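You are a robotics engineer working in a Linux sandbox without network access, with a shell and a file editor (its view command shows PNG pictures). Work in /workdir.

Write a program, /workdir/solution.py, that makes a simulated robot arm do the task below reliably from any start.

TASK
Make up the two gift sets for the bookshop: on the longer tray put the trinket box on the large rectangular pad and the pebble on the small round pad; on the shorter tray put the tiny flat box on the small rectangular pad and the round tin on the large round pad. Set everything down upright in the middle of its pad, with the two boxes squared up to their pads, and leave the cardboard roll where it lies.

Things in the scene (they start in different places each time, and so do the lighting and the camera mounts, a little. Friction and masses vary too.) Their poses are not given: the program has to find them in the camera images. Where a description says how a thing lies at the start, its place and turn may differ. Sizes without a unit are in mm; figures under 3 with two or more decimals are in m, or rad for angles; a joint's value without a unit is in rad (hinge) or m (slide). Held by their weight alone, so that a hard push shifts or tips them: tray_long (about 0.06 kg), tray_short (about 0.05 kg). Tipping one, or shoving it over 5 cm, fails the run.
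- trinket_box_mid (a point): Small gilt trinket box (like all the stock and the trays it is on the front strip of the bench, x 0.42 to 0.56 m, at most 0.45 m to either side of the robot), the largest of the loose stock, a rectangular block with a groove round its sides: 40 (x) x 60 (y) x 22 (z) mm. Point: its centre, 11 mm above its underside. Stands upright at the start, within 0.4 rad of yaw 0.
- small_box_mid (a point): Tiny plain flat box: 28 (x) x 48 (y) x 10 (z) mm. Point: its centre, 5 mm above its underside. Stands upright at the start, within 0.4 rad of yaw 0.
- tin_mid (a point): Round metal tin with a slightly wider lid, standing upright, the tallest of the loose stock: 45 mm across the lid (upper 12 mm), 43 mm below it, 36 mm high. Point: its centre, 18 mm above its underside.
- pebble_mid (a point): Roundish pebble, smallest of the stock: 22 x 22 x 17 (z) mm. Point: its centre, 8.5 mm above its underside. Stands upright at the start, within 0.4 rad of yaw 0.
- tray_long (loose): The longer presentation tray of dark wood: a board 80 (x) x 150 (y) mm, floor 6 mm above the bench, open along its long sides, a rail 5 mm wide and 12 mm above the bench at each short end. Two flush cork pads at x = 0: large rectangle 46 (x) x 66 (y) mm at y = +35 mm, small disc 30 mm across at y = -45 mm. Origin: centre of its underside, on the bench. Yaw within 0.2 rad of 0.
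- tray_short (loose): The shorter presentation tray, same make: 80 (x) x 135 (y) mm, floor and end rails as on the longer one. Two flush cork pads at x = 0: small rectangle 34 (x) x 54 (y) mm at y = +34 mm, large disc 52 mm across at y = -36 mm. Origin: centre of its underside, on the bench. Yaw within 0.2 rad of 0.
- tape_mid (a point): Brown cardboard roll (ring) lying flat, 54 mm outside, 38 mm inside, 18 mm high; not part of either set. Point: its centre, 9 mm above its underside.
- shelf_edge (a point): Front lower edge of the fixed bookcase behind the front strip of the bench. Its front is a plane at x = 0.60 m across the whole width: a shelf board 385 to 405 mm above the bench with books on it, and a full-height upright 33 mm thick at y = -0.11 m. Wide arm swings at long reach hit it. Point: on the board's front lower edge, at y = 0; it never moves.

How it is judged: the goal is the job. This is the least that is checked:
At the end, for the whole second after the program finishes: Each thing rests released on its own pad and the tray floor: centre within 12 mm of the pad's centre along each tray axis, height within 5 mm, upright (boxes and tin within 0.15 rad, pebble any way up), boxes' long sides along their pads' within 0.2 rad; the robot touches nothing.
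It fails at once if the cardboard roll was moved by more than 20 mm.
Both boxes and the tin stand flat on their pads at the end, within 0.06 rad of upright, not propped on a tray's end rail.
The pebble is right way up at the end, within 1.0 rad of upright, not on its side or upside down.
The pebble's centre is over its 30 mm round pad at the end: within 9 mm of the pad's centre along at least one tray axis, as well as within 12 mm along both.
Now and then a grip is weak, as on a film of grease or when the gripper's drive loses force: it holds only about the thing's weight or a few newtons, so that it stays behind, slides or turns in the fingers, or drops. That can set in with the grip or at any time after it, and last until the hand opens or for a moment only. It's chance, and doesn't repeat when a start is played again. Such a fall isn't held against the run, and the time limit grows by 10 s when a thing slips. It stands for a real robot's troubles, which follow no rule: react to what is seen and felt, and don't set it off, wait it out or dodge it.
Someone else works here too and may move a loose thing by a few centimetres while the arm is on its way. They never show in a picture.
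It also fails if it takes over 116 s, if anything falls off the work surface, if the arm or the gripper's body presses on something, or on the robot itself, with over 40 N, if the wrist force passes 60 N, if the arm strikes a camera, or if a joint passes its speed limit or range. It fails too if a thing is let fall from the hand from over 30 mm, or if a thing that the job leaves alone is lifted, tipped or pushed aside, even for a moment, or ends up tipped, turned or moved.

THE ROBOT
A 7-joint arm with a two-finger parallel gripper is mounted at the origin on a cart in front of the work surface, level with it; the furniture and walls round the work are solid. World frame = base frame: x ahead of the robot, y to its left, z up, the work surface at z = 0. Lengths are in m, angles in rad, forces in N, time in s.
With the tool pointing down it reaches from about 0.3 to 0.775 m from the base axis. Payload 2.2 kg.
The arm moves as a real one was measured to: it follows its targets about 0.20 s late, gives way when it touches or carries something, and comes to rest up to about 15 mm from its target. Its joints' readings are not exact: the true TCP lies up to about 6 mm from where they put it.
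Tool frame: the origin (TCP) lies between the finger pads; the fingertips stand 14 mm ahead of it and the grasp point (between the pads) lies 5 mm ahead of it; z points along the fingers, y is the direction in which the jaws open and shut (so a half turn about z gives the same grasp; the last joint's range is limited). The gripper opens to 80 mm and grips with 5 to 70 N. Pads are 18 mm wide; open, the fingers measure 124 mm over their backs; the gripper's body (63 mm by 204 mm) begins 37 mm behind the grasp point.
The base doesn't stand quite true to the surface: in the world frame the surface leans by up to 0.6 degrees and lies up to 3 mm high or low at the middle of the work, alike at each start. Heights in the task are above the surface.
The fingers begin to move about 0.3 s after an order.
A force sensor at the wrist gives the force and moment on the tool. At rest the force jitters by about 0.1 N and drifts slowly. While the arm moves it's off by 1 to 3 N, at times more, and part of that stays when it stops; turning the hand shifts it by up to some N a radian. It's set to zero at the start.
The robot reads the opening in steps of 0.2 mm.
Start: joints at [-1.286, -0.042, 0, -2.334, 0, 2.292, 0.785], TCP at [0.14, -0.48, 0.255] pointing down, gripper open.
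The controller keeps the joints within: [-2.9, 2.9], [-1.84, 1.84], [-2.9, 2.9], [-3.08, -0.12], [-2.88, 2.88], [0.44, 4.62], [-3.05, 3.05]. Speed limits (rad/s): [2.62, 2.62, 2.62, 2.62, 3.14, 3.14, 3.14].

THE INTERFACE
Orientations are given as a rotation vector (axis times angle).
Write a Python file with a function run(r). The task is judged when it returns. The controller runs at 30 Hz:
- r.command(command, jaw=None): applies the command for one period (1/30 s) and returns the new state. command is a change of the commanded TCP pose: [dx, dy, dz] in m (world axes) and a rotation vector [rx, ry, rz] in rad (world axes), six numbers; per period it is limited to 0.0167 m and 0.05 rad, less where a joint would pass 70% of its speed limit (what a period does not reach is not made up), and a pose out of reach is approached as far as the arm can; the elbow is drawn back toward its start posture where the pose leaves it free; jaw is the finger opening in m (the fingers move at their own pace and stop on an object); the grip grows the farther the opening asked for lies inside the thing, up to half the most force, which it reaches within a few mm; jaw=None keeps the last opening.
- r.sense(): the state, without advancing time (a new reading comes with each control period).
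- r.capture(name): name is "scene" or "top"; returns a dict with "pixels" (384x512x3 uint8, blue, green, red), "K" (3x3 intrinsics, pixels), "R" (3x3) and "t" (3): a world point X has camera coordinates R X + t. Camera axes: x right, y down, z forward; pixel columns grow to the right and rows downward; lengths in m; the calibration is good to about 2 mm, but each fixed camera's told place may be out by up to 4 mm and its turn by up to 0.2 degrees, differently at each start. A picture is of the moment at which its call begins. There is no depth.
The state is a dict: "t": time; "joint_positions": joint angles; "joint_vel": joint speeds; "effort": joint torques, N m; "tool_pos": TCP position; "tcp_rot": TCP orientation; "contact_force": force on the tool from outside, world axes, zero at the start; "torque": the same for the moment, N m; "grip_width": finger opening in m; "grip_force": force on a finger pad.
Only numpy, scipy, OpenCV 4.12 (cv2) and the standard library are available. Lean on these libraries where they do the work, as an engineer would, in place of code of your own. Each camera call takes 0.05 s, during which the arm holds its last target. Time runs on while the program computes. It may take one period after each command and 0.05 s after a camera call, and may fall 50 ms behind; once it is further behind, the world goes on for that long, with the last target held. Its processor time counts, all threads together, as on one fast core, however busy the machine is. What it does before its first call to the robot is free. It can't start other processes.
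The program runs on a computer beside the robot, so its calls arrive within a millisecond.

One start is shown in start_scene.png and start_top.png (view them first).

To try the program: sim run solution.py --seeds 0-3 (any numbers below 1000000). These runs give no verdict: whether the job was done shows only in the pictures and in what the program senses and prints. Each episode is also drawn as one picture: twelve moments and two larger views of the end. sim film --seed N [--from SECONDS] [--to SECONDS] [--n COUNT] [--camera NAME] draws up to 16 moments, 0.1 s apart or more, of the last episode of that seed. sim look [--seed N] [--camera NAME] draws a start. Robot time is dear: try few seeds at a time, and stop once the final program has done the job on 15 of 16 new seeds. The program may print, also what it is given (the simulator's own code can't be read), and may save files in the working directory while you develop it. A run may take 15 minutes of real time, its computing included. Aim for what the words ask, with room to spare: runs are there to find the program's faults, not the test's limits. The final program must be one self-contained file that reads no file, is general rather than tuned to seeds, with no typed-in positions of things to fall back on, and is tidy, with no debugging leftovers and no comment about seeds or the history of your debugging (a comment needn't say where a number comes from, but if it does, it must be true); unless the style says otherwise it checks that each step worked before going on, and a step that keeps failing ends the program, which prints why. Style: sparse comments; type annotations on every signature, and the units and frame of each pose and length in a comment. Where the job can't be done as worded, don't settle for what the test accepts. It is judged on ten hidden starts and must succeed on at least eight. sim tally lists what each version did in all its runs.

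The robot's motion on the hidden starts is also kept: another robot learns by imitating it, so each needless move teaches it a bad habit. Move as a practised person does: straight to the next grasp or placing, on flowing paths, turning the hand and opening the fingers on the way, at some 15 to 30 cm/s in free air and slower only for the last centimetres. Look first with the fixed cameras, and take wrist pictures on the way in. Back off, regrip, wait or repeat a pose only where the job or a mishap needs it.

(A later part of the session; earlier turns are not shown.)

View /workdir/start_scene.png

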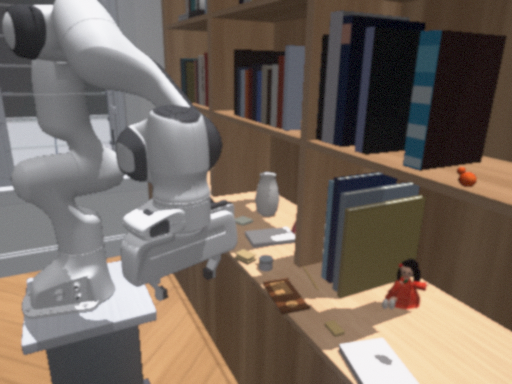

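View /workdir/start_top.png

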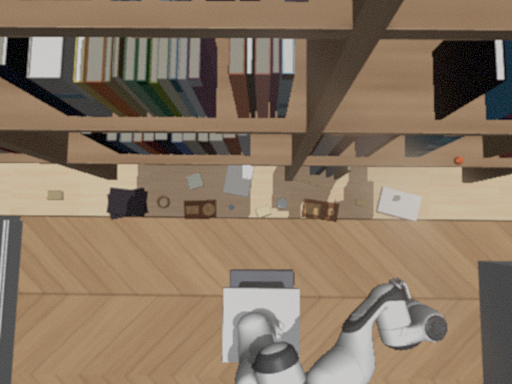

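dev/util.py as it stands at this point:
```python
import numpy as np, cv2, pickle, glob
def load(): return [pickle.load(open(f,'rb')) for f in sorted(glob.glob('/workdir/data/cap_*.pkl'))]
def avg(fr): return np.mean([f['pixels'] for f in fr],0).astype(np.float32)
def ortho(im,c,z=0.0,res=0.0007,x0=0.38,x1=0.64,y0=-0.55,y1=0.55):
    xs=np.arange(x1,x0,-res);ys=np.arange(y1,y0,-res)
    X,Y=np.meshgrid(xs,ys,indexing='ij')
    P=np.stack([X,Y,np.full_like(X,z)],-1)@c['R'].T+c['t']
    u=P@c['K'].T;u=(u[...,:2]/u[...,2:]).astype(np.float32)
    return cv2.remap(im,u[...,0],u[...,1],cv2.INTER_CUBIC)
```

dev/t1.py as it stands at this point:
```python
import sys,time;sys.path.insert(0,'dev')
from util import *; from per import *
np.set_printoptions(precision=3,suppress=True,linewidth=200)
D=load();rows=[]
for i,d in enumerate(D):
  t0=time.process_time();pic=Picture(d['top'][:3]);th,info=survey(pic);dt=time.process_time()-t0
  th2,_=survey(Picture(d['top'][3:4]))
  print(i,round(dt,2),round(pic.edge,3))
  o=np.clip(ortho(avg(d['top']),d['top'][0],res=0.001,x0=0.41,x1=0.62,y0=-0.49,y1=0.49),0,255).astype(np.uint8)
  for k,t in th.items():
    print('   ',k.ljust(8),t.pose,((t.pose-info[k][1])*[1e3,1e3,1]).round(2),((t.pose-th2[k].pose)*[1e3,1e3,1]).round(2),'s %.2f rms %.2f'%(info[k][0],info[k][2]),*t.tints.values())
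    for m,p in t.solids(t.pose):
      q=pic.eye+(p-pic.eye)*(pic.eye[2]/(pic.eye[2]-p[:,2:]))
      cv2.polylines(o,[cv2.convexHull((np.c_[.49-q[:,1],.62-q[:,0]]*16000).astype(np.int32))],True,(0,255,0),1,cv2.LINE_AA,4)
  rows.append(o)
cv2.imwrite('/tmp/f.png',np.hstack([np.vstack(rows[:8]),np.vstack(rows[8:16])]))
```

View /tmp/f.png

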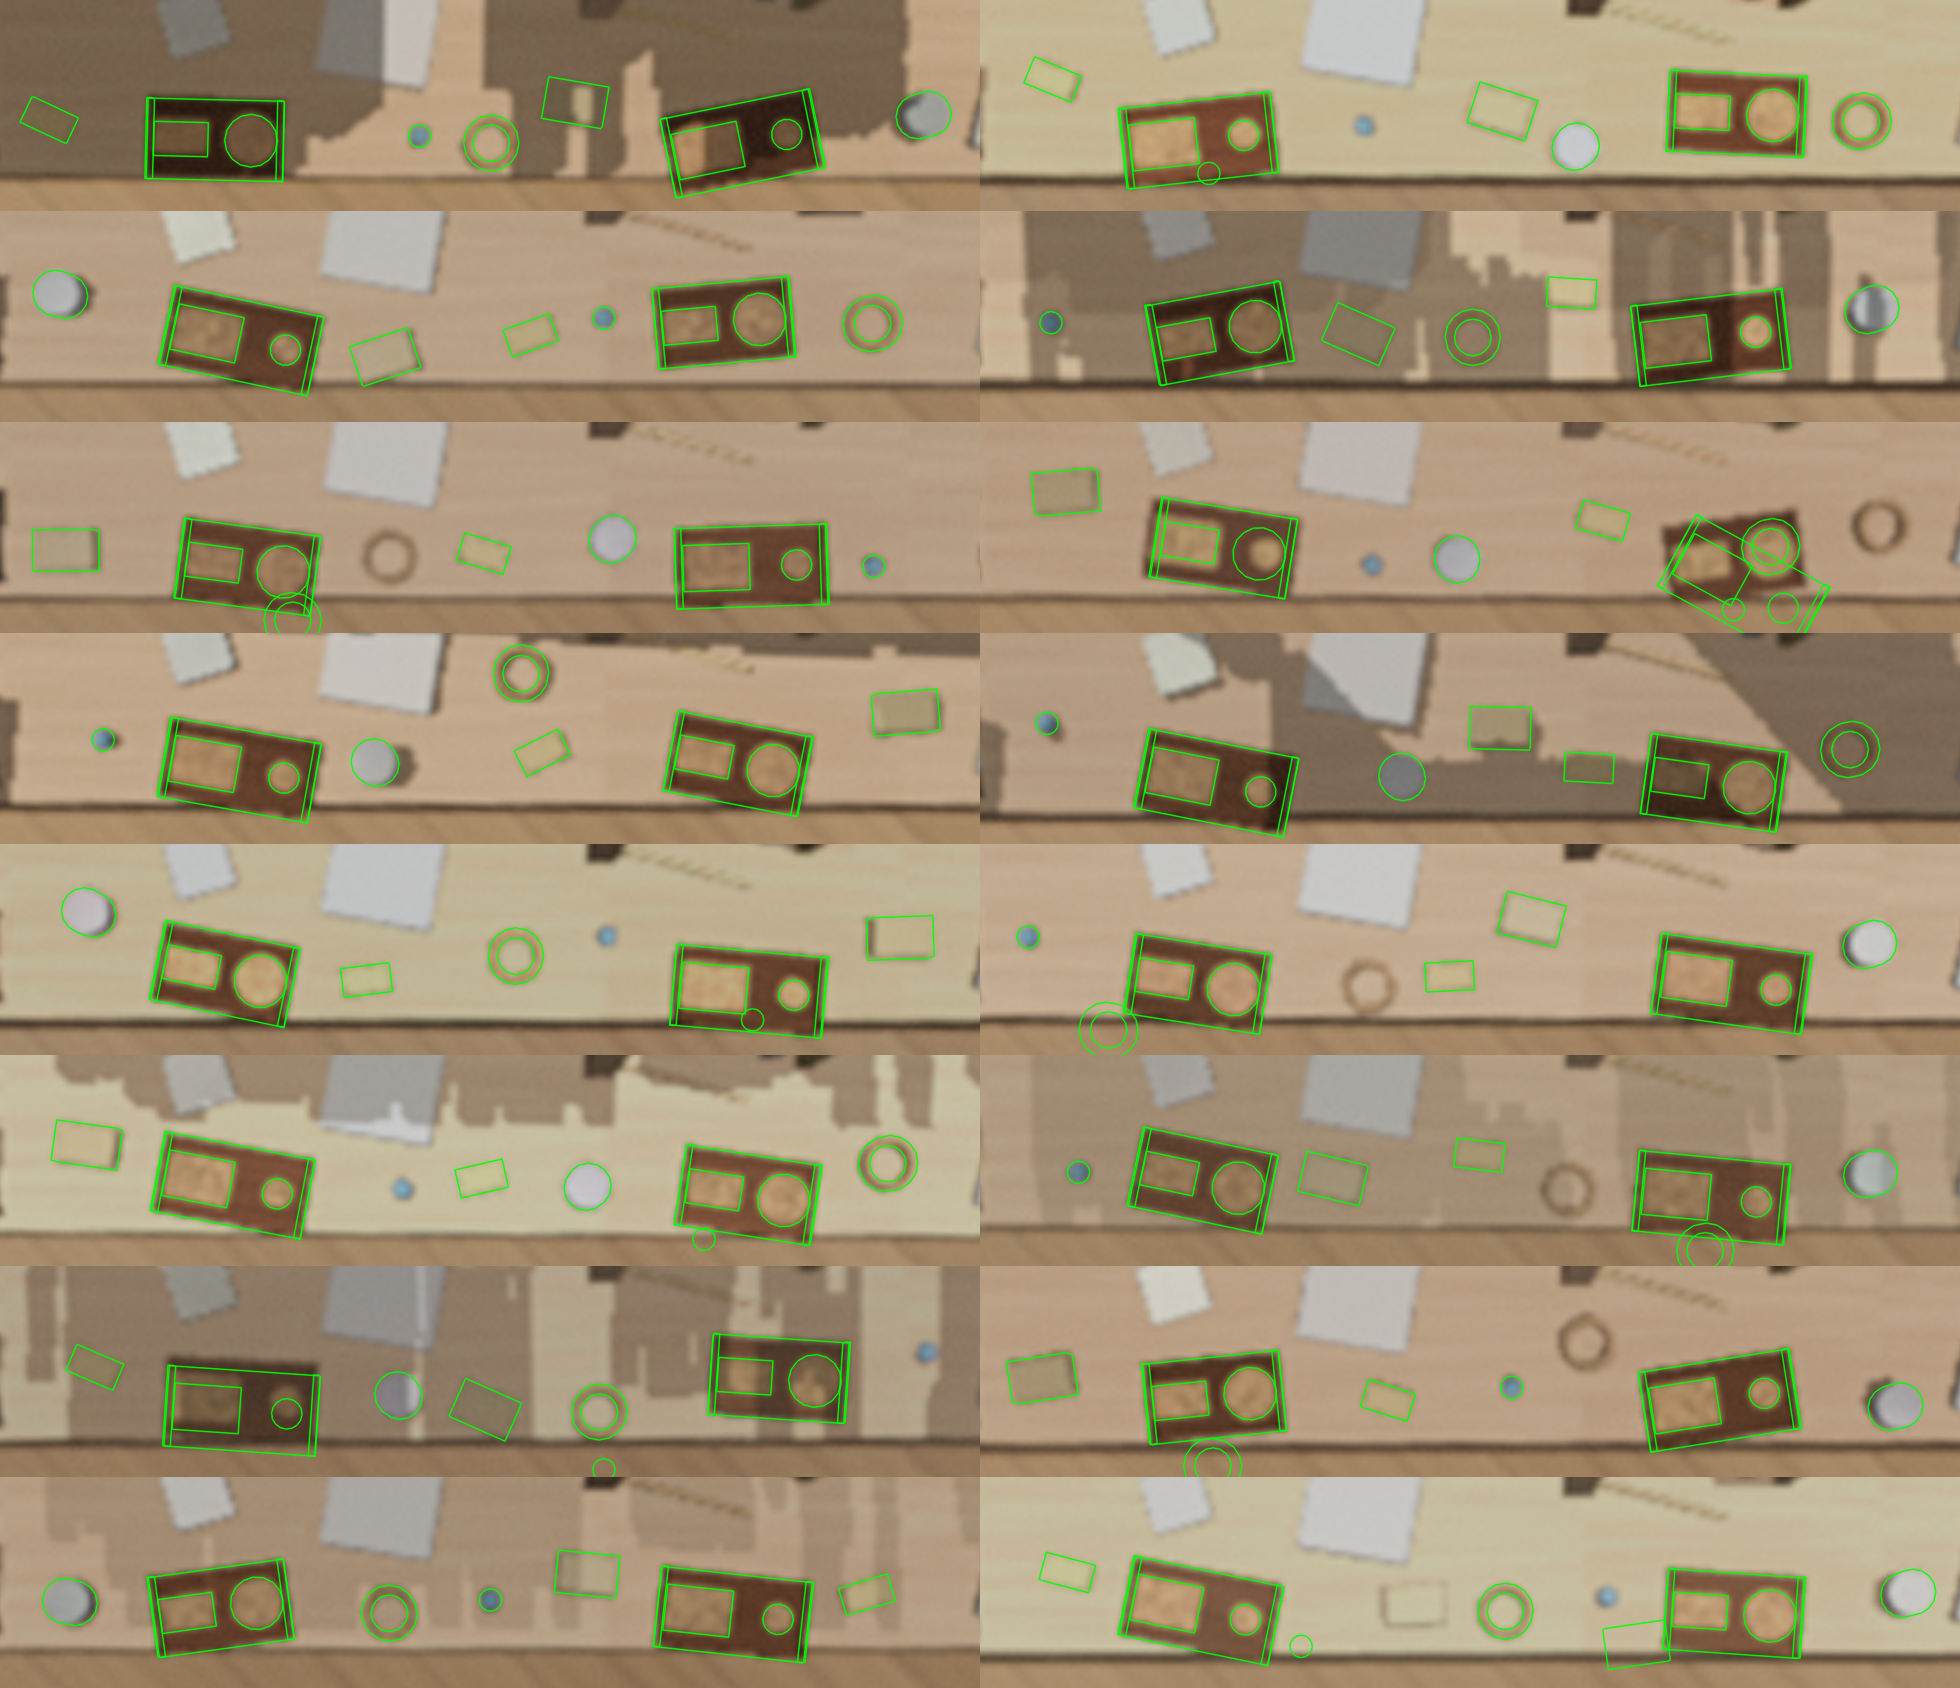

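```bash
cd /workdir; cat > dev/per.py <<'E'
from __future__ import annotations

from dataclasses import dataclass, field
from typing import Any, Callable, Iterable

import cv2
import numpy as np
from scipy.ndimage import map_coordinates
from scipy.optimize import least_squares
from scipy.spatial.transform import Rotation
from scipy.special import ndtr

Array = np.ndarray

FLOOR = 0.006
BLUR = 1.0  # px


def rectangle(x: float, y: float, at: float = 0.0) -> Array:
    return np.array([[x, y], [-x, y], [-x, -y], [x, -y]]) / 2 + [0, at]


def disc(across: float, at: float = 0.0) -> Array:
    a = np.linspace(0, 2 * np.pi, 16, endpoint=False)
    return 0.505 * across * np.c_[np.cos(a), np.sin(a)] + [0, at]


def prism(outline: Array, *heights: float) -> Array:
    return np.vstack([np.c_[outline, np.full(len(outline), z)] for z in heights])


def turn(yaw: float) -> Array:
    return np.array([[np.cos(yaw), -np.sin(yaw)], [np.sin(yaw), np.cos(yaw)]])


def placed(points, pose):
    out = np.array(points, float)
    out[..., :2] = out[..., :2] @ turn(pose[2]).T + pose[:2]
    return out


# green, blue, spread green, spread blue, brightness
MATERIALS = {
    "bench": (0.0, 0.0, 0.009, 0.005, 1.0),
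    "wood": (-0.19, -0.11, 0.07, 0.04, 0.35),
    "cork": (-0.06, -0.10, 0.025, 0.02, 1.0),
    "gilt": (0.035, -0.033, 0.025, 0.014, 1.0),
    "olive": (0.03, -0.09, 0.015, 0.016, 1.0),
    "metal": (0.09, 0.17, 0.05, 0.03, 1.0),
    "stone": (0.28, 0.27, 0.09, 0.07, 0.8),
    "card": (-0.04, -0.06, 0.03, 0.018, 0.8),
}


@dataclass(eq=False)
class Thing:
    name: str
    size: tuple[float, float, float]
    parts: list[tuple[str, Array]]
    round: bool = False
    pose: Array = field(default_factory=lambda: np.zeros(3))
    base: float = 0.0

    def solids(self, pose: Array) -> list[tuple[str, Array]]:
        return [(m, placed(p, pose) + [0, 0, self.base]) for m, p in self.parts]

    def points(self, pose):
        return np.vstack([p for _, p in self.solids(pose)])


def tray(name, length, pad, pad_at, across, disc_at):
    rails = [("wood", prism(rectangle(0.08, 0.005, s * (length - 0.005) / 2), 0, 0.012)) for s in (1, -1)]
    return Thing(name, (0.08, length, 0.012), [
        ("wood", prism(rectangle(0.08, length), 0, FLOOR)),
        ("cork", prism(rectangle(*pad, pad_at), FLOOR)),
        ("cork", prism(disc(across, disc_at), FLOOR)), *rails])


def make():
    ball = np.vstack([prism(disc(0.022 * np.cos(a)), 0.0085 * (1 + np.sin(a))) for a in (-1.1, -0.5, 0, 0.5, 1.1)])
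    return dict(
        long=tray("longer tray", 0.150, (0.046, 0.066), 0.035, 0.030, -0.045),
        short=tray("shorter tray", 0.135, (0.034, 0.054), 0.034, 0.052, -0.036),
        tin=Thing("tin", (0.045, 0.045, 0.036), [("metal", prism(disc(0.044), 0, 0.036))], True),
        pebble=Thing("pebble", (0.022, 0.022, 0.017), [("stone", ball)], True),
        flat=Thing("flat box", (0.028, 0.048, 0.010), [("olive", prism(rectangle(0.028, 0.048), 0, 0.010))]),
        roll=Thing("roll", (0.054, 0.054, 0.018), [("card", prism(disc(0.054), 0, 0.018)), ("bench", prism(disc(0.036), 0.009))], True),
        trinket=Thing("trinket box", (0.040, 0.060, 0.022), [("gilt", prism(rectangle(0.040, 0.060), 0, 0.022))]),
    )


def cover(outline: Array, pixels: Array, blur=None) -> Array:
    blur = blur or BLUR
    hull = cv2.convexHull(outline.astype(np.float32), returnPoints=False)[:, 0]
    corners = outline[hull]
    along = np.roll(corners, -1, 0) - corners
    normals = along[:, ::-1] * [1, -1] / (np.hypot(*along.T)[:, None] + 1e-9)
    outside = (normals @ pixels.T - (normals * corners).sum(1)[:, None]).max(0)
    return ndtr(-outside / blur)


class Picture:
    def __init__(self, shots, edge=None):
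        self.K, self.R, self.t = (np.asarray(shots[0][k]) for k in "KRt")
        self.eye = -self.R.T @ self.t
        strip = self.project(prism(rectangle(0.24, 1.1) + [0.52, 0], 0, 0.05))
        lo = np.maximum(strip.min(0).astype(int), 0)
        hi = strip.max(0).astype(int)
        self.K = self.K - np.outer([*lo, 0], [0, 0, 1])
        image = np.mean([s["pixels"][lo[1]:hi[1], lo[0]:hi[0]] for s in shots], 0, dtype=np.float32)
        self.light = image.mean(2)
        log = np.log(image + 8)
        raw = np.dstack([log[..., 1] - log[..., 2], log[..., 0] - log[..., 1], log[..., 1]])
        bench = self.flatten(raw, np.arange(0.45, 0.58, 0.005), np.arange(-0.46, 0.46, 0.005), 0).reshape(-1, 3)
        typical = np.median(bench[(bench[:, 1] < -0.1) & (bench[:, 1] > -0.27), 1])
        bench = bench[np.abs(bench[:, 1] - typical) < 0.04]
        bench = bench[np.argsort(bench[:, 2])][len(bench) % 24:]
        curve = np.median(bench.reshape(24, -1, 3), axis=1)
        self.tint = np.dstack([raw[..., i] - np.interp(raw[..., 2], curve[:, 2], curve[:, i]) for i in (0, 1)]).astype(np.float32)
        self.noise = 3.4 / np.sqrt(len(shots)) / (image[..., 1:2] + 8)
        self.clear = np.ones(image.shape[:2], np.float32)
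        self.grid = np.dstack(np.meshgrid(np.arange(image.shape[1]), np.arange(image.shape[0]))).astype(float)
        if edge is None:
            xs = np.arange(0.48, 0.40, -0.001)
            profile = np.percentile(self.flatten(self.tint[..., 1], xs, np.arange(-0.45, 0.45, 0.004), 0), 70, axis=1)
            edge = xs[np.argmax(profile < -0.03)]
        self.edge = edge
        self.hide(prism(rectangle(0.2, 1.3) + [edge - 0.098, 0], 0))

    def project(self, points):
        p = (points @ self.R.T + self.t) @ self.K.T
        return p[..., :2] / p[..., 2:]

    def flatten(self, image, xs, ys, z):
        step = np.array([[0, xs[1] - xs[0], xs[0]], [ys[1] - ys[0], 0, ys[0]], [0, 0, 1]])
        H = self.K @ np.c_[self.R[:, :2], self.R[:, 2] * z + self.t] @ step
        return cv2.warpPerspective(image, H, (len(ys), len(xs)), flags=cv2.INTER_LINEAR | cv2.WARP_INVERSE_MAP)

    def sample(self, image, pixels):
        return map_coordinates(image, [pixels[..., 1], pixels[..., 0]], order=1)

    def hide(self, points):
        hull = cv2.convexHull(np.round(self.project(points) * 16).astype(np.int32))
        cv2.fillConvexPoly(self.clear, hull, 0, shift=4)

    def window(self, points, margin):
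        p = self.project(points)
        lo = np.maximum(p.min(0) - margin, 0).astype(int)
        hi = np.maximum(p.max(0) + margin + 1, 0).astype(int)
        return slice(lo[1], hi[1]), slice(lo[0], hi[0])

    def backdrop(self, things):
        out = np.tile(MATERIALS["bench"], (*self.clear.shape, 1))
        for thing in sorted(things, key=lambda t: (t.base, -np.linalg.norm(t.pose[:2] - self.eye[:2]))):
            for material, points in thing.solids(thing.pose):
                w = self.window(points, 3)
                g = self.grid[w]
                c = cover(self.project(points), g.reshape(-1, 2)).reshape(*g.shape[:2], 1)
                *tint, light = MATERIALS[material]
                out[w] += c * (light * np.r_[tint, 1] - out[w])
        out[..., :4] /= out[..., 4:]
        return out.astype(np.float32)

    def search(self, thing, back, centre, reach, yaws):
        seen = cv2.GaussianBlur(self.tint, (0, 0), 0.8)
        back = cv2.GaussianBlur(back, (0, 0), 0.8)

        def density(model):
            var = model[..., 2:4] ** 2 + (self.noise / 2.8) ** 2
            return np.exp(-0.5 * ((seen - model[..., :2]) ** 2 / var).sum(-1)) / np.sqrt(var.prod(-1))

        own = density(np.float32(MATERIALS[thing.parts[0][0]]))
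        belief = (own / (own + density(back) + 5) * self.clear).astype(np.float32)
        step = 0.002
        n = np.ceil((np.hypot(*thing.size[:2]) / 2 + 0.012 + thing.size[2] / 2 * np.abs(centre - self.eye[:2]) / self.eye[2]) / step).astype(int)
        m = n + np.ceil(np.array(reach) / step).astype(int)
        xs, ys = (centre[i] + step * np.arange(-m[i], m[i] + 1) for i in (0, 1))
        z = thing.base + thing.size[2] / 2
        spots = np.dstack(np.meshgrid(*(centre[i] + step * np.arange(-n[i], n[i] + 1) for i in (0, 1)), indexing="ij"))
        pixels = self.project(prism(spots.reshape(-1, 2), z))
        belief = self.flatten(belief, xs, ys, z)
        best = (-np.inf, None)
        for yaw in yaws:
            inside = self.share(thing, np.r_[centre, yaw], pixels, 0.3).reshape(spots.shape[:2]).astype(np.float32)
            rim = cv2.dilate(inside, np.ones((11, 11))) - cv2.dilate(inside, np.ones((3, 3)))
            score = cv2.matchTemplate(belief, inside / inside.sum() - rim / rim.sum(), cv2.TM_CCORR)
            _, top, _, (j, i) = cv2.minMaxLoc(score)
            if top > best[0]:
                best = (top, np.array([xs[i + n[0]], ys[j + n[1]], yaw]))
        return best

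    def share(self, thing, pose, pixels, blur=None):
        body, *holes = (cover(self.project(p), pixels, blur) for _, p in thing.solids(pose))
        return body * (1 - sum(holes))

    def refine(self, thing, back, start):
        points = thing.points(start)
        w = self.window(points, 4)
        g = self.grid[w]
        near = cover(self.project(points), g.reshape(-1, 2), 2).reshape(g.shape[:2]) > 0.06
        use = near & (self.clear[w] > 0)
        pixels, seen, behind = g[use], self.tint[w][use], back[w][use]
        trust = 1 / np.sqrt(self.noise[w][use] ** 2 + behind[:, 2:4] ** 2 / 4 + 0.008 ** 2)
        free = 2 if thing.round else 3
        unit = np.array([0.001, 0.001, 0.02])[:free]
        light = MATERIALS[thing.parts[0][0]][4]

        def residual(x):
            pose = start.copy()
            pose[:free] += (x - 10) * unit
            c = self.share(thing, pose, pixels)[:, None]
            c = c * light / (c * light + (1 - c) * behind[:, 4:])
            a, b = trust * c, trust * (seen - (1 - c) * behind[:, :2])
            self.col = (a * b).sum(0) / ((a * a).sum(0) + 1)
            return (a * self.col - b).ravel()

        fit = least_squares(residual, np.full(free, 10.0), loss="soft_l1", f_scale=2, diff_step=0.02, xtol=3e-3, ftol=1e-3, max_nfev=8)
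        pose = start.copy()
        pose[:free] += (fit.x - 10) * unit
        return pose, np.sqrt(np.mean(fit.fun ** 2))

    def tray_edges(self, tray, pose):
        """Points on the tray's edges, and normals toward the bright side."""
        points, normals = [], []
        for index, (_, solid) in enumerate(tray.parts[:3]):
            corners = solid[solid[:, 2] == FLOOR]
            for a, b in zip(corners, np.roll(corners, -1, 0)):
                length = np.linalg.norm(b - a)
                count = round(length / 0.005)
                run = a + np.outer((np.arange(count) + 0.5) / count, b - a)[slice(1, -1) if count > 3 else slice(None)]
                out = np.cross(b - a, [0, 0, 1]) / length
                if index == 0:
                    facing = (self.eye - placed(a, pose))[:2] @ turn(pose[2]) @ out[:2] > 0
                    run[:, 2] = 0 if facing else FLOOR + 0.006 * abs(out[1])
                points.append(run)
                normals.append(np.tile(out if index == 0 else -out, (len(run), 1)))
        return np.vstack(points), np.vstack(normals)

    def search_tray(self, tray, centre, reach, yaws):
        step = 0.003
        n = np.array([22, 32])
        m = n + np.ceil(np.array(reach) / step).astype(int)
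        xs, ys = (centre[i] + step * np.arange(-m[i], m[i] + 1) for i in (0, 1))
        log = cv2.GaussianBlur(self.flatten(np.log(self.light + 8), xs, ys, FLOOR), (0, 0), 0.8)
        slope = np.dstack(np.gradient(log))
        slope *= (self.flatten(self.clear, xs, ys, FLOOR) / np.hypot(np.linalg.norm(slope, axis=2), 0.06))[..., None]
        best = (-np.inf, None)
        for yaw in yaws:
            points, normals = self.tray_edges(tray, np.r_[centre, yaw])
            cells = np.round(points[:, :2] @ turn(yaw).T / step).astype(int) + n
            template = np.zeros((*(2 * n + 1), 2), np.float32)
            np.add.at(template, tuple(cells.T), normals[:, :2] @ turn(yaw).T / len(points))
            _, top, _, (j, i) = cv2.minMaxLoc(cv2.matchTemplate(slope, template, cv2.TM_CCORR))
            if top > best[0]:
                best = (top, np.array([xs[i + n[0]], ys[j + n[1]], yaw]))
        return best

    def refine_tray(self, tray, pose):
        points, normals = self.tray_edges(tray, pose)
        steps = np.arange(-3, 3.01, 0.25)
        for _ in range(2):
            at = self.project(placed(points, pose))
            along = self.project(placed(points + 0.001 * np.cross(normals, [0, 0, 1]), pose)) - at
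            across = along[:, ::-1] * [1, -1] / np.linalg.norm(along, axis=1, keepdims=True)
            across *= np.sign(((self.project(placed(points + 0.001 * normals, pose)) - at) * across).sum(1))[:, None]
            profile = self.sample(self.light, at[:, None] + steps[:, None] * across[:, None])
            rise = profile[:, 4:] - profile[:, :-4]
            peak = rise.max(1, keepdims=True)
            weight = np.maximum(rise - 0.7 * peak, 0) + 1e-9
            found = at + across * ((weight * steps[2:-2]).sum(1) / weight.sum(1))[:, None]
            visible = self.sample(self.clear, at) > 0.99
            good = visible & (peak[:, 0] > 0.12 * profile.mean(1))
            if good.sum() < 20:
                return pose, 0.0
            fit = least_squares(lambda p: ((self.project(placed(points[good], p)) - found[good]) * across[good]).sum(1),
                                pose, loss="cauchy", f_scale=0.4, x_scale=[0.001, 0.001, 0.02], ftol=1e-3)
            pose = fit.x
        return pose, (np.abs(fit.fun) < 0.7).sum() / visible.sum()


def survey(pic):
    things = make()
    found = []
    info = {}
    for k, t in things.items():
        if k in ("long", "short"):
            s, p = pic.search_tray(t, np.array([0.50, 0.0]), (0.06, 0.42), np.linspace(-0.28, 0.28, 9))
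            t.pose, rms = pic.refine_tray(t, p); pic.col = 0
        else:
            back = pic.backdrop(found)
            yaws = [0.0] if t.round else np.linspace(-0.45, 0.45, 7)
            s, p = pic.search(t, back, np.array([0.52, 0.0]), (0.07, 0.46), yaws)
            t.pose, rms = pic.refine(t, back, p)
        info[k] = (s, p, rms, pic.col)
        found.append(t)
    return things, info
E
cat > dev/t1.py <<'E'
import sys,time;sys.path.insert(0,'dev')
from util import *; from per import *; import per
np.set_printoptions(precision=3,suppress=True,linewidth=200)
D=load();rows=[];T={}
for i,d in enumerate(D):
  t0=time.process_time();pic=Picture(d['top'][:3]);th,info=survey(pic);dt=time.process_time()-t0
  th2,i2=survey(Picture(d['top'][3:4]))
  o=np.clip(ortho(avg(d['top']),d['top'][0],res=0.001,x0=0.41,x1=0.62,y0=-0.49,y1=0.49),0,255).astype(np.uint8)
  for k,t in th.items():
    T.setdefault(k,[]).append((info[k][0],i2[k][0],info[k][2],np.linalg.norm((t.pose-th2[k].pose)[:2])*1e3,np.linalg.norm((t.pose-info[k][1])[:2])*1e3))
    for m,p in t.solids(t.pose):
      q=pic.eye+(p-pic.eye)*(pic.eye[2]/(pic.eye[2]-p[:,2:]))
      cv2.polylines(o,[cv2.convexHull((np.c_[.49-q[:,1],.62-q[:,0]]*16000).astype(np.int32))],True,(0,255,0),1,cv2.LINE_AA,4)
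  rows.append(o)
np.set_printoptions(precision=2)
for k in T: print(k);print(np.array(T[k]).T)
print(dt)
cv2.imwrite('/tmp/f.png',np.hstack([np.vstack(rows[:8]),np.vstack(rows[8:16])]))
for b in (.6,.8,1,1.2):
  per.BLUR=b; I=[survey(Picture(d['top']))[1] for d in D[:6]]
  print(b,{k:round(float(np.mean([x[k][2] for x in I])),3) for k in I[0]})
E
python3 dev/t1.py
```

View /tmp/f.png

```text
long
[[0.75 0.82 0.7  0.73 0.72 0.87 0.77 0.76 0.71 0.9  0.89 0.72 0.74 0.69 0.88 0.77]
 [0.75 0.82 0.7  0.73 0.72 0.87 0.76 0.77 0.71 0.88 0.89 0.73 0.74 0.69 0.89 0.77]
 [0.96 0.97 1.   0.97 0.91 1.   0.98 0.98 0.98 0.91 0.96 0.93 0.9  0.99 0.97 0.97]
 [0.17 0.08 0.09 0.18 0.18 0.04 0.16 0.24 0.2  0.27 0.05 0.08 0.02 0.16 0.11 0.05]
 [1.46 1.41 0.4  1.87 0.48 1.24 1.77 2.22 1.08 0.63 1.3  0.74 1.84 0.83 2.19 1.35]]
short
[[0.83 0.91 0.69 0.8  0.83 0.76 0.85 0.83 0.91 0.87 0.8  0.71 0.73 0.84 0.91 0.67]
 [0.82 0.91 0.69 0.8  0.83 0.76 0.85 0.83 0.91 0.87 0.8  0.74 0.73 0.84 0.91 0.67]
 [0.99 1.   1.   0.95 0.97 0.97 0.94 1.   0.99 0.95 1.   0.96 0.96 0.98 0.98 0.93]
 [0.43 0.12 0.05 0.14 0.09 0.13 0.2  0.06 0.03 0.13 0.17 0.29 0.09 0.08 0.06 0.12]
 [3.27 1.88 0.91 1.57 0.87 2.01 1.91 1.93 1.68 1.84 3.63 2.46 1.98 2.2  2.07 2.96]]
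tin
[[0.85 0.86 0.9  0.9  0.89 0.9  0.89 0.89 0.91 0.89 0.91 0.88 0.87 0.87 0.88 0.86]
 [0.86 0.85 0.9  0.89 0.89 0.9  0.89 0.89 0.9  0.88 0.91 0.88 0.87 0.87 0.88 0.86]
 [1.07 0.98 0.85 0.9  1.38 1.   0.86 1.22 1.07 1.46 0.89 0.82 1.03 0.97 1.16 1.16]
 [0.06 0.09 0.08 0.05 0.08 0.13 0.2  0.07 0.04 0.09 0.04 0.05 0.08 0.07 0.02 0.04]
 [2.32 1.47 0.64 0.89 1.16 0.8  0.82 0.42 0.41 1.13 1.16 1.16 1.31 0.58 0.44 1.45]]
pebble
[[0.69 0.69 0.68 0.68 0.63 0.67 0.64 0.72 0.64 0.74 0.67 0.72 0.69 0.72 0.69 0.57]
 [0.68 0.69 0.68 0.67 0.63 0.68 0.63 0.72 0.65 0.75 0.68 0.72 0.69 0.73 0.69 0.58]
 [2.4  2.31 2.39 2.38 2.15 2.06 1.89 2.36 1.91 1.8  1.87 2.25 2.39 1.74 2.3  1.99]
 [0.11 0.02 0.09 0.03 0.07 0.09 0.1  0.14 0.08 0.1  0.11 0.15 0.04 0.14 0.05 0.  ]
 [0.45 1.46 0.69 1.17 1.08 1.14 1.32 0.91 0.78 1.13 0.89 1.26 0.39 0.63 0.93 0.84]]
flat
[[0.91 0.89 0.89 0.9  0.88 0.87 0.91 0.91 0.89 0.88 0.89 0.87 0.86 0.88 0.89 0.87]
 [0.91 0.89 0.89 0.89 0.88 0.87 0.9  0.9  0.89 0.88 0.89 0.86 0.86 0.89 0.88 0.88]
 [0.62 0.56 0.52 0.56 0.63 0.64 0.58 0.64 0.6  0.6  0.56 0.65 0.55 0.55 0.58 0.63]
 [0.67 0.24 0.13 0.29 0.28 0.13 0.4  0.45 0.08 0.27 0.21 0.5  0.2  0.3  0.24 0.33]
 [0.36 0.39 0.65 0.34 0.67 0.93 0.74 1.02 0.38 1.28 0.65 0.84 0.68 0.98 0.4  0.5 ]]
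roll
[[0.86 0.85 0.82 0.87 0.87 0.85 0.84 0.88 0.82 0.87 0.83 0.85 0.83 0.81 0.84 0.84]
 [0.85 0.86 0.73 0.86 0.87 0.85 0.83 0.87 0.84 0.83 0.79 0.82 0.77 0.72 0.78 0.81]
 [0.77 0.71 0.61 0.77 1.01 0.91 0.82 0.85 1.15 0.65 0.64 0.67 0.65 0.6  0.63 0.95]
 [0.09 0.1  0.12 0.23 0.04 0.24 0.32 0.21 0.24 0.18 0.18 0.23 0.32 0.11 0.4  0.22]
 [1.58 0.92 1.03 1.43 1.02 1.36 0.59 0.55 1.43 0.87 1.19 1.12 1.15 1.03 1.23 1.39]]
trinket
[[0.89 0.9  0.84 0.86 0.83 0.85 0.89 0.88 0.68 0.9  0.87 0.87 0.88 0.89 0.88 0.47]
 [0.84 0.88 0.84 0.85 0.73 0.81 0.86 0.87 0.54 0.86 0.84 0.85 0.86 0.84 0.87 0.27]
 [0.57 0.47 0.41 0.51 0.48 0.66 0.54 0.56 0.52 0.5  0.46 0.52 0.4  0.43 0.53 0.5 ]
 [0.33 0.4  0.26 0.19 0.36 0.62 0.51 0.33 0.35 0.14 0.52 0.09 0.08 0.2  0.37 0.54]
 [0.62 1.71 1.06 0.53 1.1  2.97 0.88 0.3  0.35 0.83 1.16 0.53 1.34 0.17 1.63 1.02]]
0.1402727919999993
0.6 {'long': 0.969, 'short': 0.981, 'tin': 0.955, 'pebble': 2.182, 'flat': 0.512, 'roll': 0.686, 'trinket': 0.531}
0.8 {'long': 0.969, 'short': 0.981, 'tin': 1.045, 'pebble': 2.386, 'flat': 0.569, 'roll': 0.797, 'trinket': 0.547}
1 {'long': 0.969, 'short': 0.981, 'tin': 1.239, 'pebble': 2.778, 'flat': 0.664, 'roll': 0.935, 'trinket': 0.574}
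1.2 {'long': 0.969, 'short': 0.981, 'tin': 1.464, 'pebble': 3.232, 'flat': 0.771, 'roll': 1.072, 'trinket': 0.607}
```

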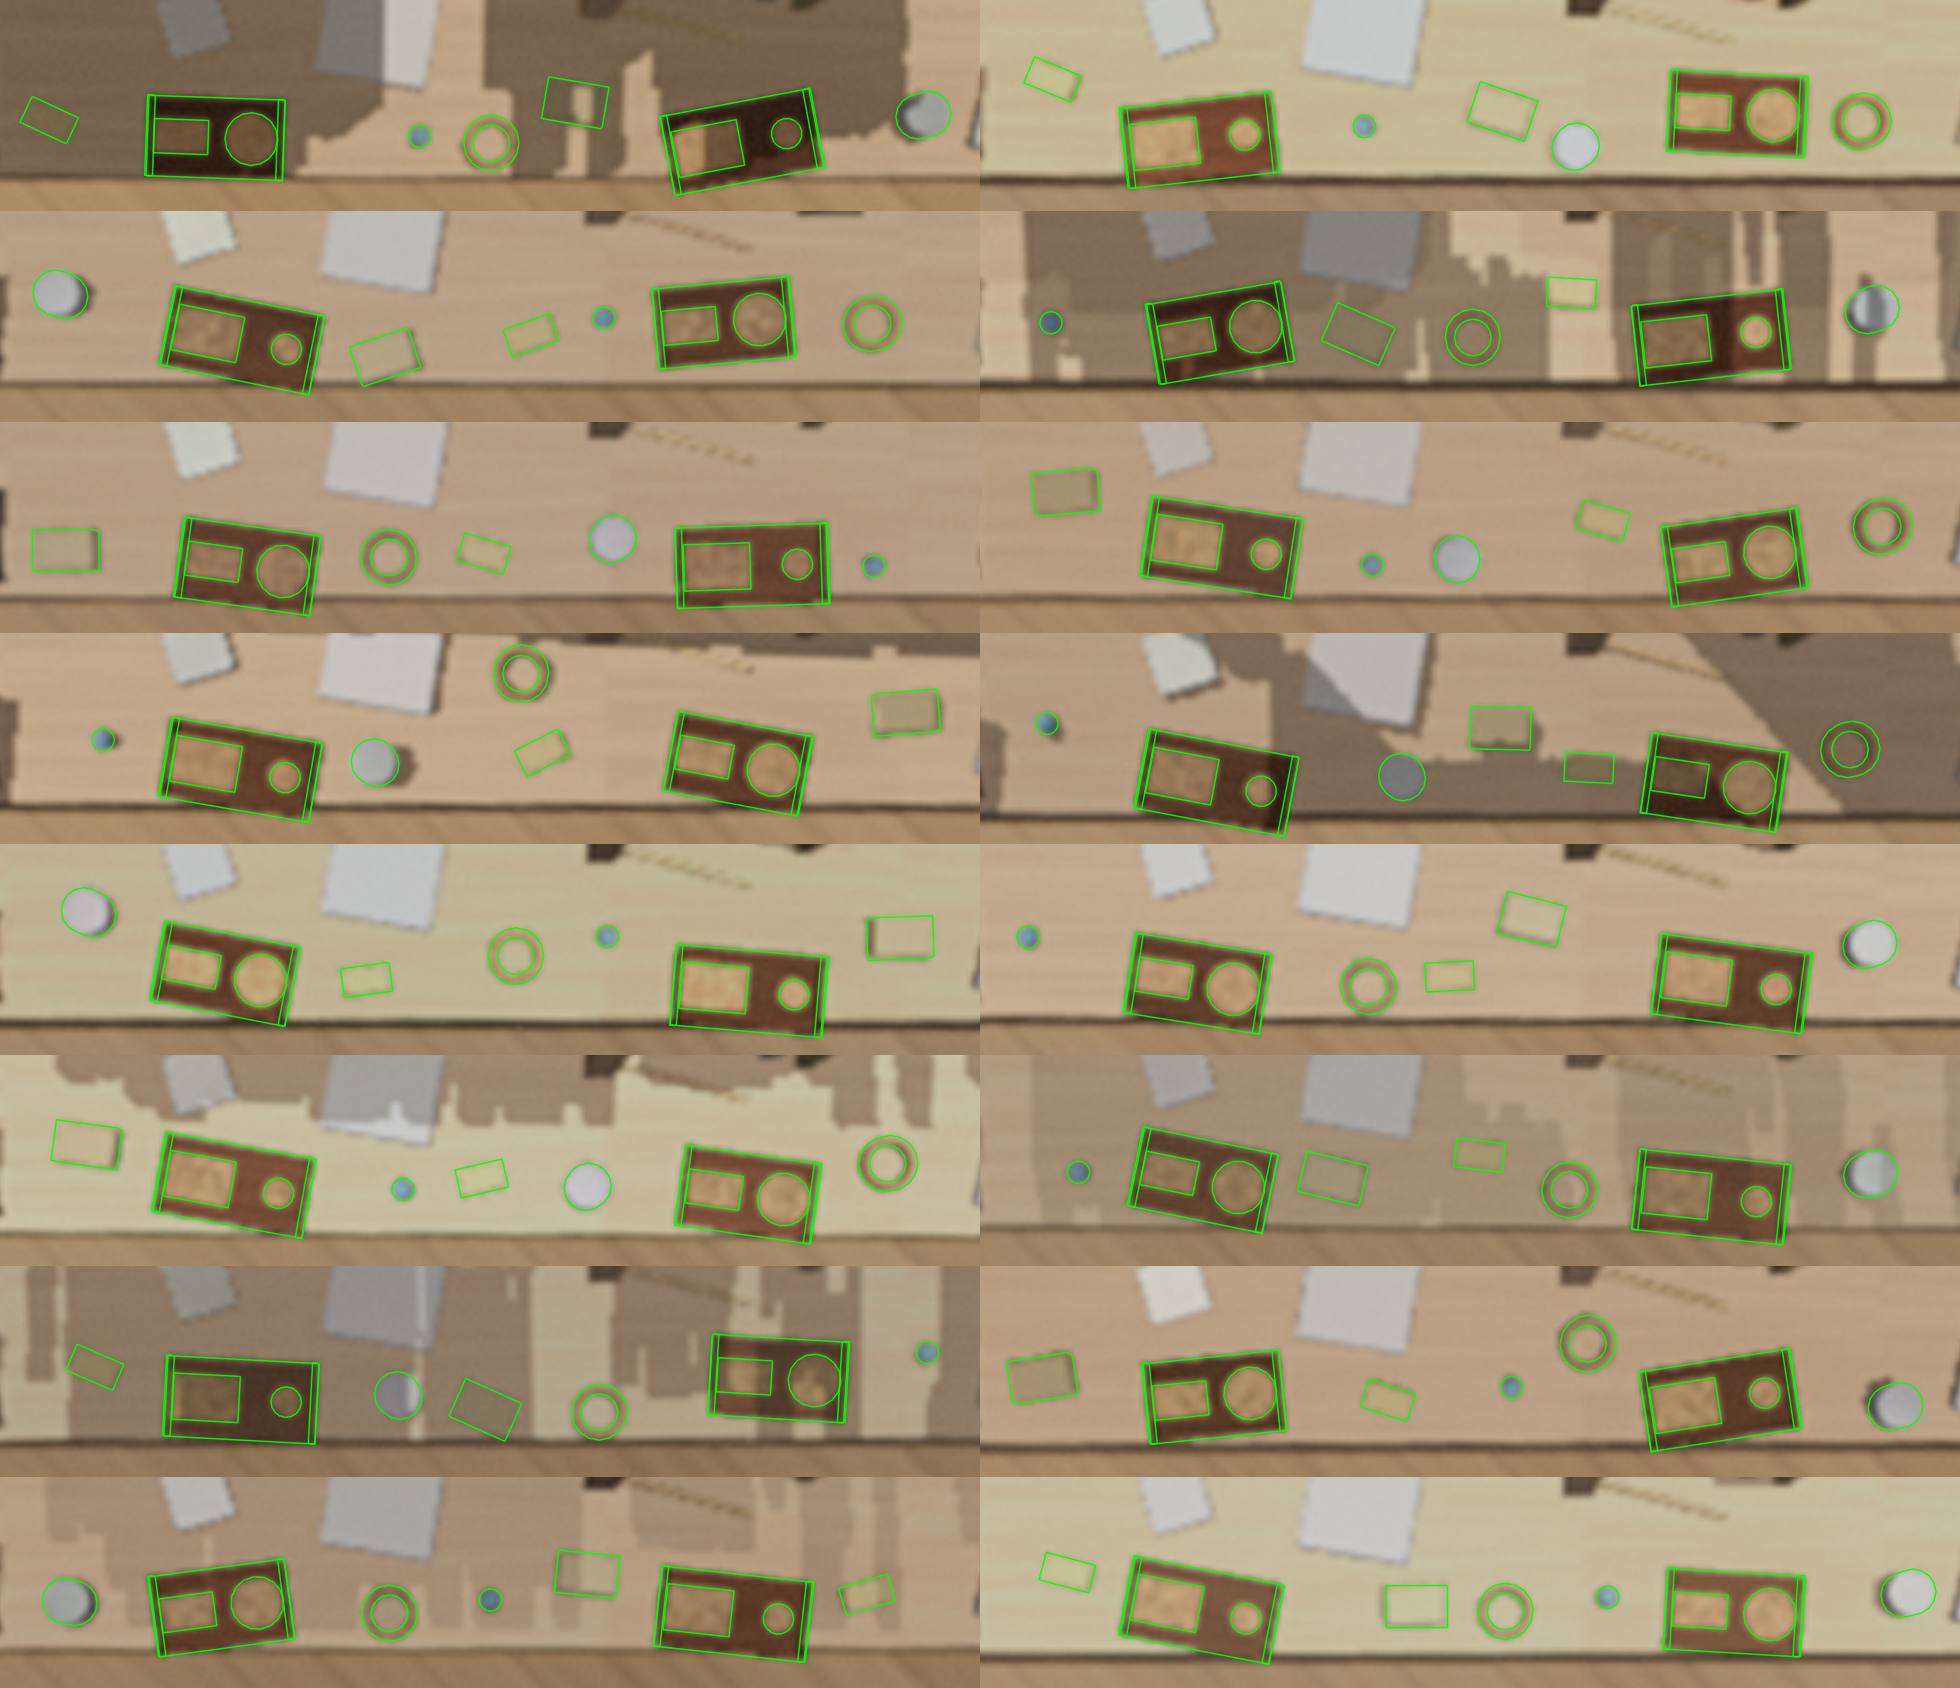

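```bash
cd /workdir; sed -i 's/^BLUR = 1.0/BLUR = 0.65/' dev/per.py; mkdir -p logs; cat > dev/rec.py <<'E'

import pickle, time as _time
class Rec:
    def __init__(s,r): s.r=r; s.log=[]; s.shots=[]; s.notes=[]
    def command(s,c,jaw=None):
        st=s.r.command(c,jaw=jaw); s.log.append((np.array(c),jaw,st)); return st
    def sense(s): return s.r.sense()
    def capture(s,n):
        st=s.r.sense(); c=s.r.capture(n); s.shots.append((n,st,c)); return c
_run=run
def run(r):
    R=Rec(r)
    try: _run(R)
    finally:
        R.capture('top');R.capture('top');R.capture('top');R.capture('scene')
        pickle.dump((R.log,R.shots),open(f'/workdir/logs/{_time.time():.2f}.pkl','wb'))
E
cat > dev/e1.py <<'E'

def run(r):
    th,_=survey(Picture([r.capture('top') for _ in range(3)])); r.capture('scene')
    s=r.sense(); cmd=np.r_[s['tool_pos'],-1.286]; off=np.zeros(3)
    n=0
    def step(p,jaw=None):
        nonlocal s,cmd,n
        d=p-cmd; s=r.command([*d[:3],0,0,d[3]],jaw=jaw); cmd=p.copy(); n+=1
    def shot(): r.capture('top'); r.capture('scene')
    def go(p,jaw=None,v=0.2,pics=True):
        a=cmd.copy(); p=np.array(p,float); T=max(np.linalg.norm((p-a)[:3])/v*1.3,abs(p[3]-a[3])/0.8,0.5); N=int(T*30)
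        for i in range(1,N+1):
            u=i/N; step(a+(p-a)*(3*u*u-2*u**3),jaw)
            if pics and i%10==0: shot()
    def wait(t,jaw=None):
        for _ in range(int(t*30)): step(cmd,jaw)
    def touch(zmin):
        f0=s['contact_force'][2]
        while s['contact_force'][2]-f0<6 and s['tool_pos'][2]>zmin: step(cmd-[0,0,0.0006,0])
        print('touch',s['tool_pos'].round(4),cmd.round(4),s['contact_force'].round(1))
    def fix(p):
        for _ in range(2):
            wait(0.6); e=p[:3]-s['tool_pos']; print(' err',(e*1e3).round(1)); go(cmd+np.r_[e,0],pics=False)
        wait(0.4); print(' err',((p[:3]-s['tool_pos'])*1e3).round(1))
    go([0.42,-0.3,0.14,0.3])
    for k,tr,at in (('flat','short',.034),('trinket','long',.035),('tin','short',-.036),('pebble','long',-.045)):
        t=th[k]; p=np.r_[t.pose[:2],0.10,t.pose[2]+np.pi/2]
        print(k,t.pose.round(4))
        go(p,0.075); shot(); p[2]=0.035; go(p); fix(p); shot()
        touch(-0.005); wait(0.4); print(s['tool_pos'],s['contact_force']); shot()
        go(cmd+[0,0,0.006 if k!='tin' else 0.018,0],pics=False); wait(0.4); print(' grasp',s['tool_pos'].round(4)); wait(1.3,0.0); print(s['grip_width'],s['grip_force']); shot()
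        q=placed(np.array([0,at]),th[tr].pose); p=np.r_[q,0.10,th[tr].pose[2]+np.pi/2]
        go(np.r_[cmd[:2],0.10,cmd[3]]); go(p); shot(); p[2]=0.045 if k!='tin' else 0.055; go(p); fix(p); touch(0); wait(0.3); print(' want',q.round(4),s['tool_pos'].round(4)); shot(); wait(0.8,t.size[0]+0.02); go(np.r_[cmd[:2],0.10,cmd[3]])
    go([0.3,cmd[1],0.2,cmd[3]]); wait(0.5)
E
cat dev/per.py dev/e1.py dev/rec.py > dev/x.py; sim run dev/x.py --seeds 1; ls pics logs
```

```text
seed 1: stopped at 90.43 s: the program stopped with an error, or used up its computing time (90.43 s, 0.07 s of it while the program computed)
  peaks (forces smoothed over 0.04 s; joint_speed as a share of its limit): {'wrist_N': 33.5, 'joint_speed': 0.3}
  printed:
    Traceback (most recent call last):
      File "/workdir/dev/x.py", line 346, in run
        pickle.dump((R.log,R.shots),open(f'/workdir/logs/{_time.time():.2f}.pkl','wb'))
        ~~~~~~~~~~~^^^^^^^^^^^^^^^^^^^^^^^^^^^^^^^^^^^^^^^^^^^^^^^^^^^^^^^^^^^^^^^^^^^^
    OSError: [Errno 27] File too large
    flat [ 0.5001  0.4397 -0.4396]
     err [ 2.7  6.1 -1.2]
     err [-0.1  0.2 -1. ]
     err [ 0.2  0.1 -0.2]
    touch [0.499  0.4388 0.0175] [0.5028 0.446  0.0106 1.1312] [-4.9  1.1  8.3]
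    [0.49900887 0.43891819 0.01748245] [-2.87781584  2.37394052  3.96270413]
     grasp [0.4991 0.4391 0.0176]
    0.027636 34.992186427116394
     err [4.3 3.  0. ]
     err [-0.1  1.1 -2.2]
     err [ 0.   0.3 -0.1]
    touch [0.4854 0.3088 0.0216] [0.4877 0.3122 0.0062 1.535 ] [-2.5  3.3  6.1]
     want [0.4835 0.3081] [0.4867 0.3095 0.0215]
    trinket [ 0.5167 -0.0839 -0.1706]
     err [11.3 -0.4 -0.9]
     err [10.9 -1.  -0.9]
     err [10.7 -1.5 -1.2]
    touch [ 0.5059 -0.0823  0.036 ] [ 0.539  -0.0854  0.011   1.4002] [-26.5   6.1  18.4]
    [ 0.50585909 -0.08236983  0.03591249] [-27.0836738    6.01430477  19.68054772]
     grasp [ 0.5059 -0.0825  0.0359]
    0.000392 1.5502202071138527
     err [ 3.8 -4.  -1.2]
     err [-0.5 -1.7 -1.6]
     err [ 0.2 -0.  -0.1]
    touch [ 0.4717 -0.217   0.0176] [ 0.4749 -0.2221  0.0032  1.7572] [-3.8  4.4  6.7]
     want [ 0.4716 -0.2164] [ 0.4721 -0.2171  0.0175]
    tin [ 0.5038 -0.4278  0.    ]
     err [ 4.1 -5.  -1.6]
     err [-0.8 -0.5 -0.5]
     err [-0.3 -0.3 -0.1]
    touch [ 0.503  -0.4263  0.0122] [ 0.5071 -0.4334  0.0052  1.5708] [-6.3  6.6  8.8]
    [ 0.5030361  -0.42630477  0.01220596] [-4.4351316   5.24434098  4.04362564]
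     grasp [ 0.5075 -0.4299  0.018 ]
    0.04116 34.80068497990203
     err [ 4.9  3.5 -0.5]
     err [-0.5  0.8 -0.5]
     err [-0.2  0.5 -0.1]
    touch [0.4812 0.2383 0.0318] [0.4854 0.2425 0.0192 1.535 ] [-3.4  3.1  5.5]
     want [0.481  0.2382] [0.4817 0.2386 0.0316]
    pebble [0.4837 0.0702 0.    ]
     err [ 4.3  1.1 -2. ]
     err [ 0.3 -0.2 -1.2]
     err [ 0.2 -0.1 -0.1]
    touch [0.4831 0.0703 0.0144] [0.4884 0.0711 0.0066 1.5708] [-7.7  2.6 11. ]
    [0.48310783 0.07035293 0.01435949] [-7.24552717  2.82292181  8.22241438]
     grasp [0.4832 0.0704 0.0144]
    0.019403999999999998 34.99954715071567
     err [ 4.6 -3.9 -1.4]
     err [-0.4 -0.7 -0.7]
     err [-0.1 -0.4 -0.1]
    touch [ 0.4859 -0.294   0.0191] [ 0.4907 -0.2996  0.0123  1.7572] [-4.4  5.1  8.3]
     want [ 0.4864 -0.2951] [ 0.4866 -0.2944  0.0191]
seed 1 drawn, picture: /workdir/pics/film_17_1.png
1 run
logs:
1799213732.28.pkl

pics:
film_17_1.png
look_1.png
look_2.png
```

View /workdir/pics/film_17_1.png

```bash
cd /workdir; ls -la logs; df -h . | tail -1; python3 - <<'E'
import pickle,io,numpy as np,glob
class U(pickle._Unpickler): pass
u=U(open(glob.glob('logs/*')[0],'rb'))
try: u.load()
except Exception as e: print(repr(e))
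ls=[v for v in u.memo.values() if isinstance(v,list) and len(v)>500]
print([len(l) for l in ls])
shots=[v for v in u.memo.values() if isinstance(v,tuple) and len(v)==3 and isinstance(v[0],str) and v[0] in('top','scene')]
print(len(shots),shots[-1][1]['t'])
pickle.dump((ls[0],shots),open('data/e1.pkl','wb'))
E
rm logs/*; python3 -c "import matplotlib"
```

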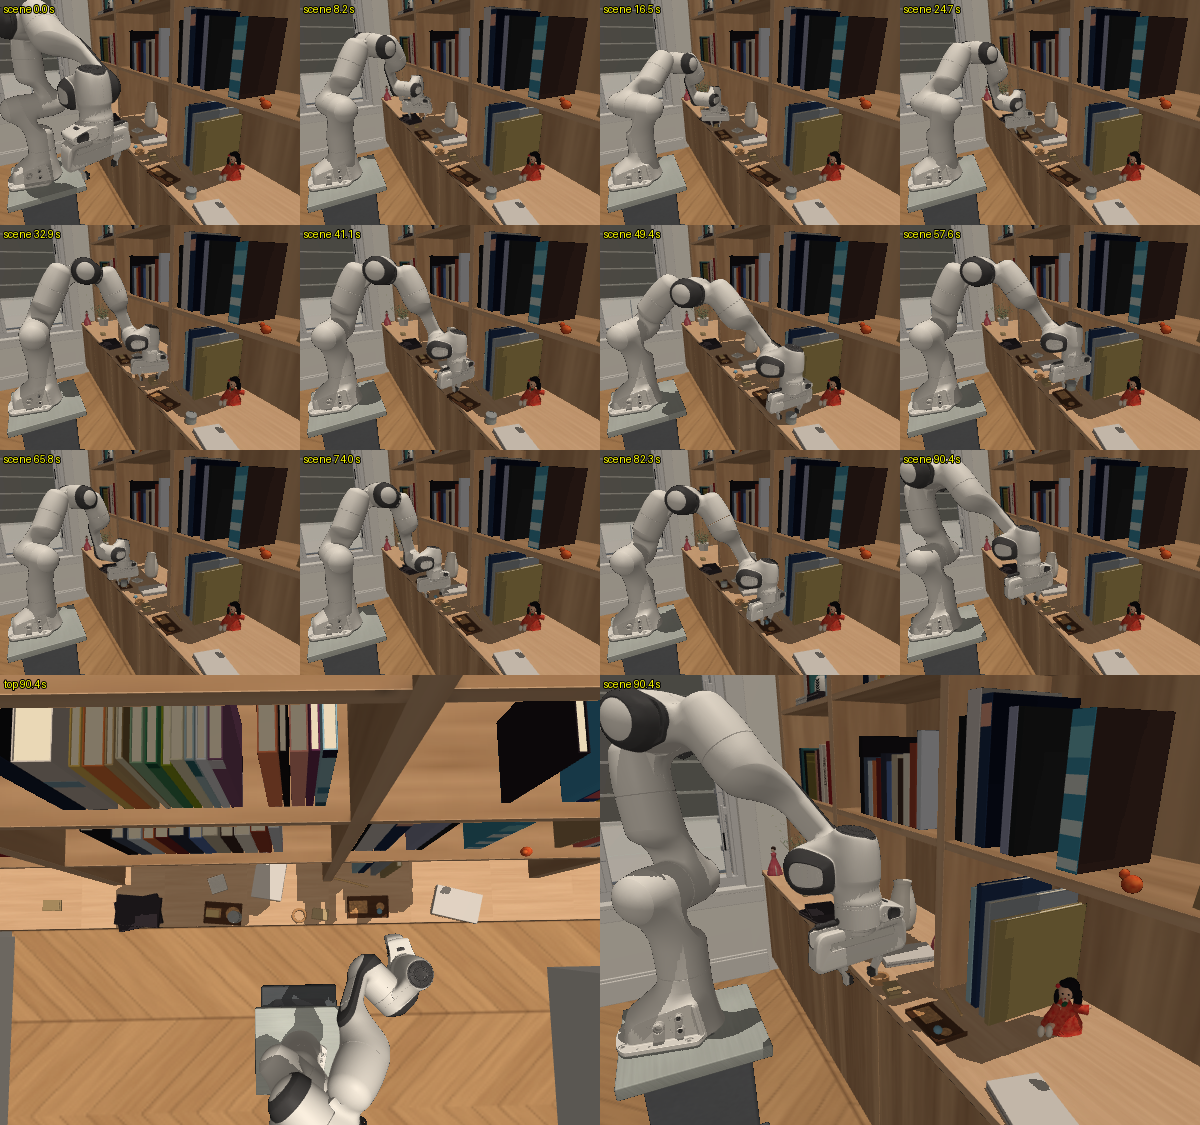

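```text
total 65544
drwxr-xr-x 2 agent agent     4096 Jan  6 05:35 .
drwxr-xr-x 6 agent agent     4096 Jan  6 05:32 ..
-rw-r--r-- 1 agent agent 67108864 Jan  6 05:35 1799213732.28.pkl
/dev/vda        252G  2.3G   79G   3% /
EOFError()
[2393]
111 46.8
Traceback (most recent call last):
  File "<string>", line 1, in <module>
    import matplotlib
ModuleNotFoundError: No module named 'matplotlib'
```

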